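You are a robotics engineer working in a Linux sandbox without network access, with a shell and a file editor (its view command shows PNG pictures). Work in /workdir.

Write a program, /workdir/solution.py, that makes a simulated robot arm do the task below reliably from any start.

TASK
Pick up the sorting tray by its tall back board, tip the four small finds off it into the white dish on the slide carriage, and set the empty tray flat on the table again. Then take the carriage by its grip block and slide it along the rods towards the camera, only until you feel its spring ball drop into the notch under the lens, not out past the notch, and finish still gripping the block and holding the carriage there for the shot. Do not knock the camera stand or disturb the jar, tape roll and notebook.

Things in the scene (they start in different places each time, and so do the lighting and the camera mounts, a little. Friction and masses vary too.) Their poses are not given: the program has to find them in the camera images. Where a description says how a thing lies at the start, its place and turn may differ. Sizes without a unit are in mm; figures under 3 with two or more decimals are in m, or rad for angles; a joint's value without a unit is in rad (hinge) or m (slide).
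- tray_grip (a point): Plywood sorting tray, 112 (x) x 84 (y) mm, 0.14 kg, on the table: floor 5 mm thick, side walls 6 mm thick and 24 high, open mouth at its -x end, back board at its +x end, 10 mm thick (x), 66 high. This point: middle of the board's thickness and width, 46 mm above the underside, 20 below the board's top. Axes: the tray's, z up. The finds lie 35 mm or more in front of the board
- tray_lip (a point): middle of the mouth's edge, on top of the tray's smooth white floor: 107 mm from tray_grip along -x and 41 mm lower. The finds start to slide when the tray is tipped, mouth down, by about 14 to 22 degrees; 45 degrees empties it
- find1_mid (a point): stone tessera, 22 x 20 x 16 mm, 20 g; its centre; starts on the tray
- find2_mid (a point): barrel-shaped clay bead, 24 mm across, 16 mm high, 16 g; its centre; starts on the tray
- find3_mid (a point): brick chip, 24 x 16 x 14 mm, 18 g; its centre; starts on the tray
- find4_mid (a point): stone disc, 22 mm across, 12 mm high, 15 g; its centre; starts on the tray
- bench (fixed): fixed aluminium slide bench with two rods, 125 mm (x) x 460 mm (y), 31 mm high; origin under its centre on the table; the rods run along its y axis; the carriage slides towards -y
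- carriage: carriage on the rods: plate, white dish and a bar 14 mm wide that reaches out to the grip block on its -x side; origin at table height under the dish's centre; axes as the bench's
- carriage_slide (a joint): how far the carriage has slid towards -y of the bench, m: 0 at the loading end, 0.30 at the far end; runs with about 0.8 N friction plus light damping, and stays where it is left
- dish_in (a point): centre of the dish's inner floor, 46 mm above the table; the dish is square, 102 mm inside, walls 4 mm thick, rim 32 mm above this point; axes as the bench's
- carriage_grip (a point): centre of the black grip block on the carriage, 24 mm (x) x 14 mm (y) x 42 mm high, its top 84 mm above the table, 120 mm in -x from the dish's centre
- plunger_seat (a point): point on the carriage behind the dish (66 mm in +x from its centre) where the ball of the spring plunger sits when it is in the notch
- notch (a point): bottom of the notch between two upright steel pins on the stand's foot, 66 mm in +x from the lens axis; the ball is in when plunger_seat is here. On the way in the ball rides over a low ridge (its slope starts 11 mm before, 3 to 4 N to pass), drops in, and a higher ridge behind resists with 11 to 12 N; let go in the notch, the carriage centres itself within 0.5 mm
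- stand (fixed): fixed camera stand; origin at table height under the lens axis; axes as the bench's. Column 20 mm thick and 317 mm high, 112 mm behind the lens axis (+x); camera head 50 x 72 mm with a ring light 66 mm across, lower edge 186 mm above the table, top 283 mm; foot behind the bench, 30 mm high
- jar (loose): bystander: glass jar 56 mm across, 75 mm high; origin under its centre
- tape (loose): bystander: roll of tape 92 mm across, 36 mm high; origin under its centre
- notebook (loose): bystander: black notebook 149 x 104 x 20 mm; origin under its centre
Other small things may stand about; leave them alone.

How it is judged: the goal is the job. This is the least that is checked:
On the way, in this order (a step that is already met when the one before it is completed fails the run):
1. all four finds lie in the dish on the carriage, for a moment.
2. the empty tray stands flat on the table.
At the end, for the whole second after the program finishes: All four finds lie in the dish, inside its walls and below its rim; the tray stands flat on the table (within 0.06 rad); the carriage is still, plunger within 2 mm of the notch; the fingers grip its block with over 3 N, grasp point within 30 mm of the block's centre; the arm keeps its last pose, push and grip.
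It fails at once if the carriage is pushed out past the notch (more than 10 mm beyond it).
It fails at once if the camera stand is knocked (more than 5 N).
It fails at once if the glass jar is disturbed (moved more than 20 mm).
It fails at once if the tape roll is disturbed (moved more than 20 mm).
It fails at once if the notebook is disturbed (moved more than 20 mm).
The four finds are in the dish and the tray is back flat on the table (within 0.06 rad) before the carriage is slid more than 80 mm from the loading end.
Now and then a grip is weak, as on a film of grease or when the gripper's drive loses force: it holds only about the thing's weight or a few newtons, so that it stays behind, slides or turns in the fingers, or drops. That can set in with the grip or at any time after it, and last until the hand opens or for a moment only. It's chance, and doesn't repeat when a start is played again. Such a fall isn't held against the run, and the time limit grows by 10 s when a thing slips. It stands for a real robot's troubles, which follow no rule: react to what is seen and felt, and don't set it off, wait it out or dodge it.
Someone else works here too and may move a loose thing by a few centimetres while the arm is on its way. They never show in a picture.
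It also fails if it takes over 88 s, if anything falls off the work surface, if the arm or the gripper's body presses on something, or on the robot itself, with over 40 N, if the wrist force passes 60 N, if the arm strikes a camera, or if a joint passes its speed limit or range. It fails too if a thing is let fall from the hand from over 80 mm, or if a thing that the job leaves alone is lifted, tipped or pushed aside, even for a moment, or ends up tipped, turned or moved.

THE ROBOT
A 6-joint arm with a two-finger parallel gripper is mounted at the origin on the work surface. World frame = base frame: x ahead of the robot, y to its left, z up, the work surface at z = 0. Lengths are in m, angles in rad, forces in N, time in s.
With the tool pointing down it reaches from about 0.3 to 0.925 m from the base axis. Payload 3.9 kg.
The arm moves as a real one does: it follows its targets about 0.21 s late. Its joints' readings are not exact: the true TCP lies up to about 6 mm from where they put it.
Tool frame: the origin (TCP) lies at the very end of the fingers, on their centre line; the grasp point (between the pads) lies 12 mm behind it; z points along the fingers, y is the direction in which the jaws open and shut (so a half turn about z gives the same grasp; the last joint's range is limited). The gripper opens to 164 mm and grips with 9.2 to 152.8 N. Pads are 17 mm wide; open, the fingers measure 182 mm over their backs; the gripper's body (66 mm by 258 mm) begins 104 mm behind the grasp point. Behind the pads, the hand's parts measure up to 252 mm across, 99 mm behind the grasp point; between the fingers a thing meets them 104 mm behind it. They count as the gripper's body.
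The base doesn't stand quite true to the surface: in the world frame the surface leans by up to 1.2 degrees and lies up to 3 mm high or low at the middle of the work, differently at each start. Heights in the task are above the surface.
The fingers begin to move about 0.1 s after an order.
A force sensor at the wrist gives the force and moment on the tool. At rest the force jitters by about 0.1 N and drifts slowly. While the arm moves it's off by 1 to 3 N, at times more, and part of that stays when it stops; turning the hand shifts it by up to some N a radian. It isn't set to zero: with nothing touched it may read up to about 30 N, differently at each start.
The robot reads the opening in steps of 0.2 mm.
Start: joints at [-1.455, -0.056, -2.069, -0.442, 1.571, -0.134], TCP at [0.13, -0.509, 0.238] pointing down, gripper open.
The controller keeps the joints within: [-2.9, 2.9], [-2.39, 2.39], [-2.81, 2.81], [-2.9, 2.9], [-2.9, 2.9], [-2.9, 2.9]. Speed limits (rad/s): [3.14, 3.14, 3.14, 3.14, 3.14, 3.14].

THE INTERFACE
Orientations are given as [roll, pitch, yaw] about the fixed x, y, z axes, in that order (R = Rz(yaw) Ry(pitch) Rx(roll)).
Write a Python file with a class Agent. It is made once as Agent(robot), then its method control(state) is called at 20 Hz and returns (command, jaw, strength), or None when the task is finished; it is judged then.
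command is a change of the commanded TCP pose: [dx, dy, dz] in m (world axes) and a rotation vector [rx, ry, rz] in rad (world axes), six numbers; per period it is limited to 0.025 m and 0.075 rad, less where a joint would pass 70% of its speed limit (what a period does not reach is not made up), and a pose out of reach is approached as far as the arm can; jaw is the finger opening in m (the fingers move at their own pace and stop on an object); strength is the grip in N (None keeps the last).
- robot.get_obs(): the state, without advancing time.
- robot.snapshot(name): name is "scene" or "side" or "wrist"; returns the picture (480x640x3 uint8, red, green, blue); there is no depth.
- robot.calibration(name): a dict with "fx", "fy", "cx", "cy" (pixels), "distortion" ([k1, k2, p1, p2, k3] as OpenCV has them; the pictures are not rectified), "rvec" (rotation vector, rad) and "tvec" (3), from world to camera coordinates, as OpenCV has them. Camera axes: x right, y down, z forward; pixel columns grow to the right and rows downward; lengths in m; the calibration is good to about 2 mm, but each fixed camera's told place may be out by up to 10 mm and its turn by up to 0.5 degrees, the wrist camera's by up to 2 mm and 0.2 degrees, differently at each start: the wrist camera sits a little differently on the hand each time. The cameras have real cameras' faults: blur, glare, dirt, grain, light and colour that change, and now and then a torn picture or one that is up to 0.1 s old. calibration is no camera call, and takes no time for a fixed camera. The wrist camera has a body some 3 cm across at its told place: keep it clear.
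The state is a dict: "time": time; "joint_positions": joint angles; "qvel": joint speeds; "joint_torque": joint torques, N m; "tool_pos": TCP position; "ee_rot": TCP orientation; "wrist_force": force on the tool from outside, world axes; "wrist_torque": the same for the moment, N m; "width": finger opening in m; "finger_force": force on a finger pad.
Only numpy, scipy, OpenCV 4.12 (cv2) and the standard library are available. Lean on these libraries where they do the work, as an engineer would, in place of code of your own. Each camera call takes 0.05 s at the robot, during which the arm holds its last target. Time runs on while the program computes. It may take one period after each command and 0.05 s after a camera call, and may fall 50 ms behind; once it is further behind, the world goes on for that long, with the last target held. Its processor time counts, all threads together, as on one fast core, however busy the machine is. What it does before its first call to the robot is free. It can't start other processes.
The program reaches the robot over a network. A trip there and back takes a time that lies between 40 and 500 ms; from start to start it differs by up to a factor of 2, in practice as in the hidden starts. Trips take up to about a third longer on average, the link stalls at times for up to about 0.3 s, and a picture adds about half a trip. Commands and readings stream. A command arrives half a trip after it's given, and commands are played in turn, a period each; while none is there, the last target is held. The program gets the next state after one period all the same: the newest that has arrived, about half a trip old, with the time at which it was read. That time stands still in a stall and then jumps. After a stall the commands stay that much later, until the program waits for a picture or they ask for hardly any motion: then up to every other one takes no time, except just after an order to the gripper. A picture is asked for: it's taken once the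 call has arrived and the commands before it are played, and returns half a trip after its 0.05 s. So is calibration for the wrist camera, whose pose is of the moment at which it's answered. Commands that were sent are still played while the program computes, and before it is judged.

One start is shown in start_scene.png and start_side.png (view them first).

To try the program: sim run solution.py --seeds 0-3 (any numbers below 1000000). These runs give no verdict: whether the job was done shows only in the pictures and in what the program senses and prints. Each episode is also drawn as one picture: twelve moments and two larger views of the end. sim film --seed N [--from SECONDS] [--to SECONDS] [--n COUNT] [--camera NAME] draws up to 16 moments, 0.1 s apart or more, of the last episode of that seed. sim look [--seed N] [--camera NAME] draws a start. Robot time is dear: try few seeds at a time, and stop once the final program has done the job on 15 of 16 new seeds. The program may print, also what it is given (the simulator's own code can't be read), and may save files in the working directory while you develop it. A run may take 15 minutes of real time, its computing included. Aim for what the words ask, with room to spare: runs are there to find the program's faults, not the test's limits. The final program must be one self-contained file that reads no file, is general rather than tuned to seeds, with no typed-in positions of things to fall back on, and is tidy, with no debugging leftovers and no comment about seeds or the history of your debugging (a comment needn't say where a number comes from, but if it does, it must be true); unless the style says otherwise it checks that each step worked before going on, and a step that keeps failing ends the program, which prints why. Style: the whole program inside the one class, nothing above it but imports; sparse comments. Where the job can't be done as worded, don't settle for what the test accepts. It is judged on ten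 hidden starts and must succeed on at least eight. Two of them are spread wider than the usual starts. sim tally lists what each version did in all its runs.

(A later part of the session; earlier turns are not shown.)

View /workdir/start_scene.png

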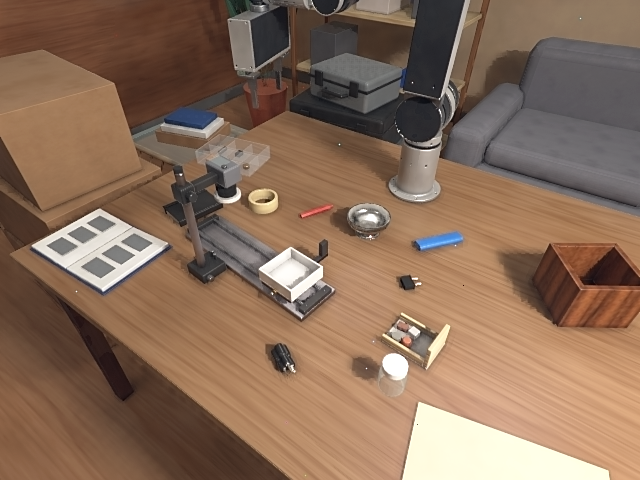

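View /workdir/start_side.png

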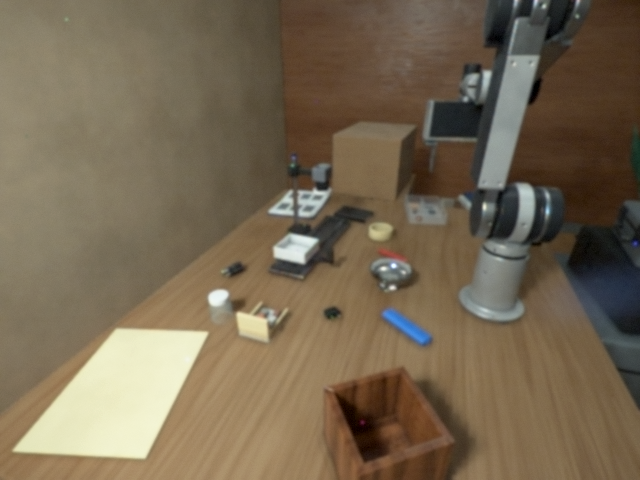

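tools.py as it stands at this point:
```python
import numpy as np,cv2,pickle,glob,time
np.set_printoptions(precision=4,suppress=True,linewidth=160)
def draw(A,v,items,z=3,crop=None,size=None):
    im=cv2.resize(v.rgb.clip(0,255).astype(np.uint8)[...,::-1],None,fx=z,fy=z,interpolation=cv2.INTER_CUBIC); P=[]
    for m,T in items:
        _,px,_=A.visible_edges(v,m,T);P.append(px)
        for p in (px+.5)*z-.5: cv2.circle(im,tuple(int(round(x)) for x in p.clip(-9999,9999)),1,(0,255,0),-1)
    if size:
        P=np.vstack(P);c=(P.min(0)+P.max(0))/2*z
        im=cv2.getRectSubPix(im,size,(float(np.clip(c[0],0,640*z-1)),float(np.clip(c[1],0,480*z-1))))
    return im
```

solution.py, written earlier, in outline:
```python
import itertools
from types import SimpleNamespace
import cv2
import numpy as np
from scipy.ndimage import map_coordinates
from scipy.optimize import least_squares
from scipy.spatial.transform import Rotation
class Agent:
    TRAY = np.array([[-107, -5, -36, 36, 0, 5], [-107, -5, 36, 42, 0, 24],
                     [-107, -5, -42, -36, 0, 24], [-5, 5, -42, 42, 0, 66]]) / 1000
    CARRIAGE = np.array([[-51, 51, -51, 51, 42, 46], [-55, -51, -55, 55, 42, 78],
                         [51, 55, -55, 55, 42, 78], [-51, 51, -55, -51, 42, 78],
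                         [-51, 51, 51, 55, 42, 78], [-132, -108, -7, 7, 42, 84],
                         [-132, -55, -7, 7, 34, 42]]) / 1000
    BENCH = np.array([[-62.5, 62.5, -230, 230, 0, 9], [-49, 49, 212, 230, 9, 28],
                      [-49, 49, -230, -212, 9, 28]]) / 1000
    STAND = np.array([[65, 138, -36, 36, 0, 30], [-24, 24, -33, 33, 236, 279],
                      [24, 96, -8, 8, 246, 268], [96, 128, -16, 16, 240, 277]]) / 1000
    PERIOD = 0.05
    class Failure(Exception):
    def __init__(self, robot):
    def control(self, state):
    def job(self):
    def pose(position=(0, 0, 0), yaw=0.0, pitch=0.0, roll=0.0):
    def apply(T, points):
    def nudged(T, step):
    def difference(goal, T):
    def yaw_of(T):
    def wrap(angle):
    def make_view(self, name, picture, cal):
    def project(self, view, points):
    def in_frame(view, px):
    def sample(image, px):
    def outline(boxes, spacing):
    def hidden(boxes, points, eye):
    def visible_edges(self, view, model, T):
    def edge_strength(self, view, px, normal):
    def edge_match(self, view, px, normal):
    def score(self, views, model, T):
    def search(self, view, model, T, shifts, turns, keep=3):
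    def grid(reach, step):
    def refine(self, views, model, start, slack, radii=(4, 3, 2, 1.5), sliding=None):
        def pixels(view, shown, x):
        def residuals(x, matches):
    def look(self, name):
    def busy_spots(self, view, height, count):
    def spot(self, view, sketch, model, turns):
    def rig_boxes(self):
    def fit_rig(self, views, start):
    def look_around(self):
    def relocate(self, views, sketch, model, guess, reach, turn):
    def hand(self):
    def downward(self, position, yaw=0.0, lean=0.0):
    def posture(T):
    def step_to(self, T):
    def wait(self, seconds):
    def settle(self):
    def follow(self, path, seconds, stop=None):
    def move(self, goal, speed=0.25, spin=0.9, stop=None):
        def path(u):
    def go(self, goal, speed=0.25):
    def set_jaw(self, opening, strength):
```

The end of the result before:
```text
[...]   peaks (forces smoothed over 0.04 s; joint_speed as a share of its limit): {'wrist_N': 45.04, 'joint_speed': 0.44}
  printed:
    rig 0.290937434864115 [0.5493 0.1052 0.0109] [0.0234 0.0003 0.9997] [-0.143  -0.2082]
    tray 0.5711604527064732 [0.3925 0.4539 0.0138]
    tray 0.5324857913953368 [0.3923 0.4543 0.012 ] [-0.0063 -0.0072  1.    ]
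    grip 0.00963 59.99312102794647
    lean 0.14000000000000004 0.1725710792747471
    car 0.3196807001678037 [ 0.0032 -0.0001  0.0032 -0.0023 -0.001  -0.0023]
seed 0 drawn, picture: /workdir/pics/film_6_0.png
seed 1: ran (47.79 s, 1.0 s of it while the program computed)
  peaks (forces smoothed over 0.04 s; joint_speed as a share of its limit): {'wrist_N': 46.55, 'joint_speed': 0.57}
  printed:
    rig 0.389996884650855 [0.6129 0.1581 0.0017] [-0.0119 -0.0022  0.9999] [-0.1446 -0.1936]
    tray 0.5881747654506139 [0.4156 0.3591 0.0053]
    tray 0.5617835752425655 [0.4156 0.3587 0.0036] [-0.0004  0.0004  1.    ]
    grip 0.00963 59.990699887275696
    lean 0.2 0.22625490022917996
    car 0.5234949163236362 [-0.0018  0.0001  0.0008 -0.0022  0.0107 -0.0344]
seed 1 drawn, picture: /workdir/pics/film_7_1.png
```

View /workdir/pics/film_6_0.png

```bash
cd /workdir; python3 -c "import matplotlib" ; cat >> tools.py <<'E'
def agent():
    from solution import Agent
    class Rb:
        def get_obs(s): return dict(ee_rot=[3.14,0,0],tool_pos=[.4,0,.2],width=.1)
    return Agent(Rb())
def load(s): return pickle.load(open(f'd/r_{s}.pkl','rb'))
def plot(x,Y,w=1800,h=300,lim=None,title=''):
    im=np.full((h,w,3),255,np.uint8); Y=np.array(Y).reshape(len(x),-1); x=np.array(x); lo,hi=lim or (Y.min(),Y.max()+1e-9)
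    fx=lambda a:((a-x.min())/np.ptp(x)*(w-50)+45); fy=lambda a:(h-15-(a-lo)/(hi-lo)*(h-25))
    def ticks(a,b,n):
        s=10**np.floor(np.log10((b-a)/n)); s*=min([k for k in(1,2,5,10) if (b-a)/(s*k)<=n]); return np.arange(np.ceil(a/s)*s,b,s)
    for t in ticks(x.min(),x.max(),w//55): cv2.line(im,(int(fx(t)),0),(int(fx(t)),h),(220,)*3); cv2.putText(im,'%g'%round(t,3),(int(fx(t)),h-2),0,.4,(0,0,0))
    for t in ticks(lo,hi,10): cv2.line(im,(0,int(fy(t))),(w,int(fy(t))),(220,)*3); cv2.putText(im,'%g'%round(t,3),(0,int(fy(t))),0,.4,(0,0,0))
    for y,c in zip(Y.T,[(0,0,255),(0,150,0),(255,0,0),(0,0,0)]): cv2.polylines(im,[np.c_[fx(x),fy(y)].astype(np.int32)],False,c,1,cv2.LINE_AA)
    cv2.putText(im,title,(60,15),0,.5,(0,0,0)); return im
def sheet(I,n):
    I=list(I)+[I[0]*0]*(-len(I)%n); return np.vstack([np.hstack(I[i:i+n]) for i in range(0,len(I),n)])
E
cat > pl.py <<'E'
import sys
from tools import *
rows=[]
for s in sys.argv[1:]:
    P,L,D=load(s); g=lambda k:np.array([l[0][k] for l in L]); t=g('time')
    rows+=[plot(t,g('wrist_force')-g('wrist_force')[0],title='F '+s),plot(t,g('wrist_torque')-g('wrist_torque')[0],h=200,lim=(-.6,.6),title='M'),plot(t,np.c_[g('finger_force'),g('width')*1000,g('tool_pos')[:,2]*300],h=200,lim=(0,80),title='ff,width,z*300')]
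    if D:
        k=t>D[0]; x=(D[2]-g('tool_pos'))@D[1][:,1]-D[3]; k&=x>-.04
        rows.append(plot(x[k]*1000,((g('wrist_force')-D[4])@D[1])[k],title='notch'))
cv2.imwrite('m.png',np.vstack(rows))
E
cat > pp.py <<'E'
import sys
from tools import *
I=[]
for s in sys.argv[1:]:
    for p in load(s)[0]:
        im=(p[1][:310] if p[0]=='wrist' else p[1][120:430])[...,::-1].copy(); cv2.putText(im,'%s %.1f'%(s,p[3]['time']),(5,20),0,.6,(255,0,0),2); I.append(im)
cv2.imwrite('n.png',sheet(I,3))
E
python3 pl.py 0 1; python3 pp.py 1
```

View /workdir/m.png

View /workdir/n.png

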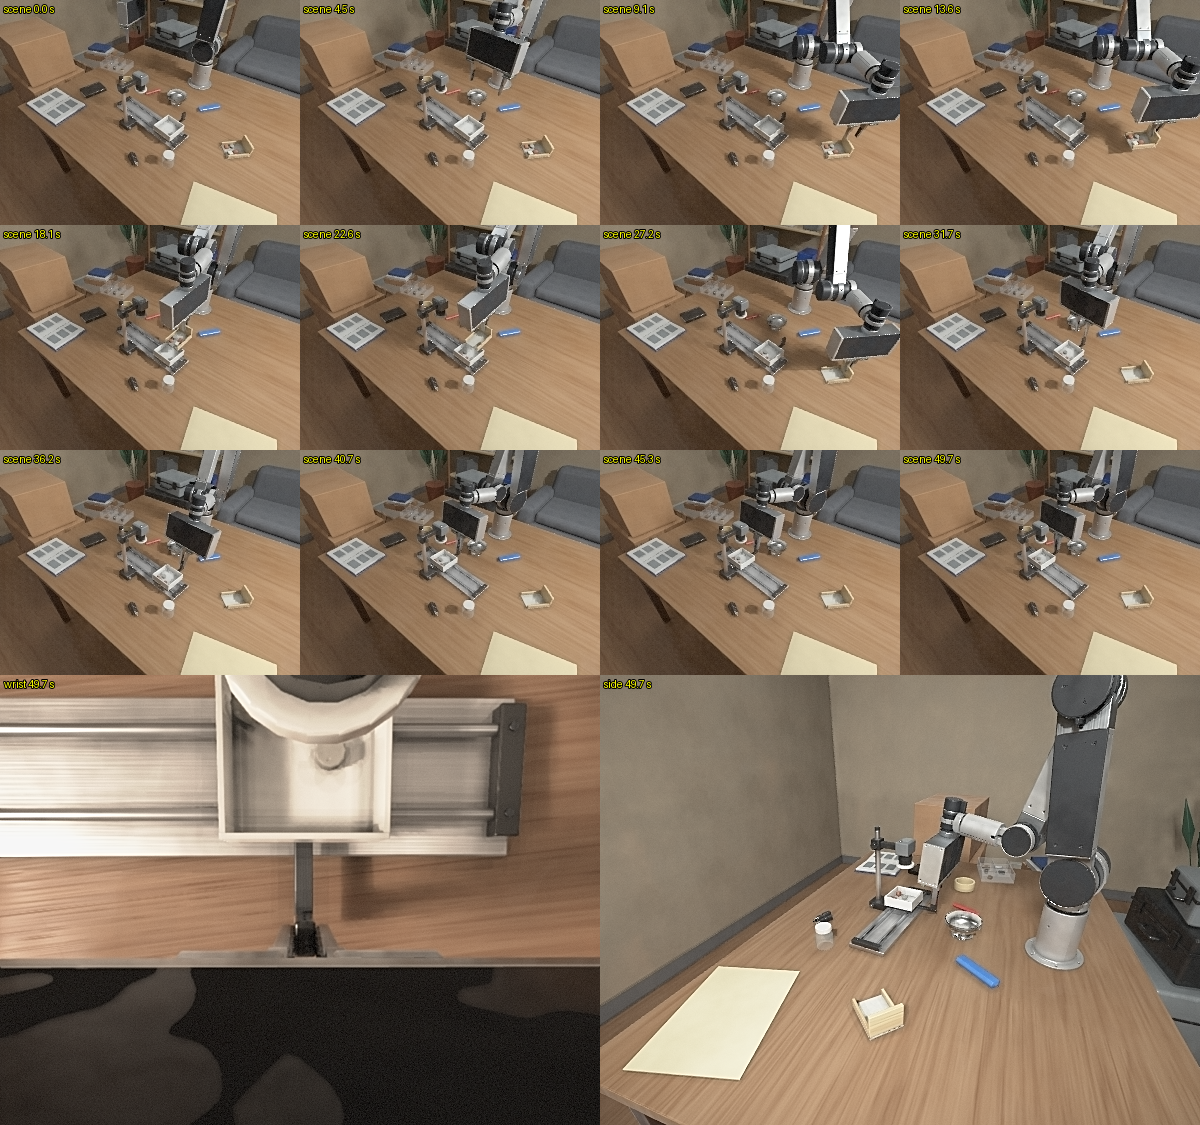

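```text
Traceback (most recent call last):
  File "<string>", line 1, in <module>
    import matplotlib
ModuleNotFoundError: No module named 'matplotlib'
```

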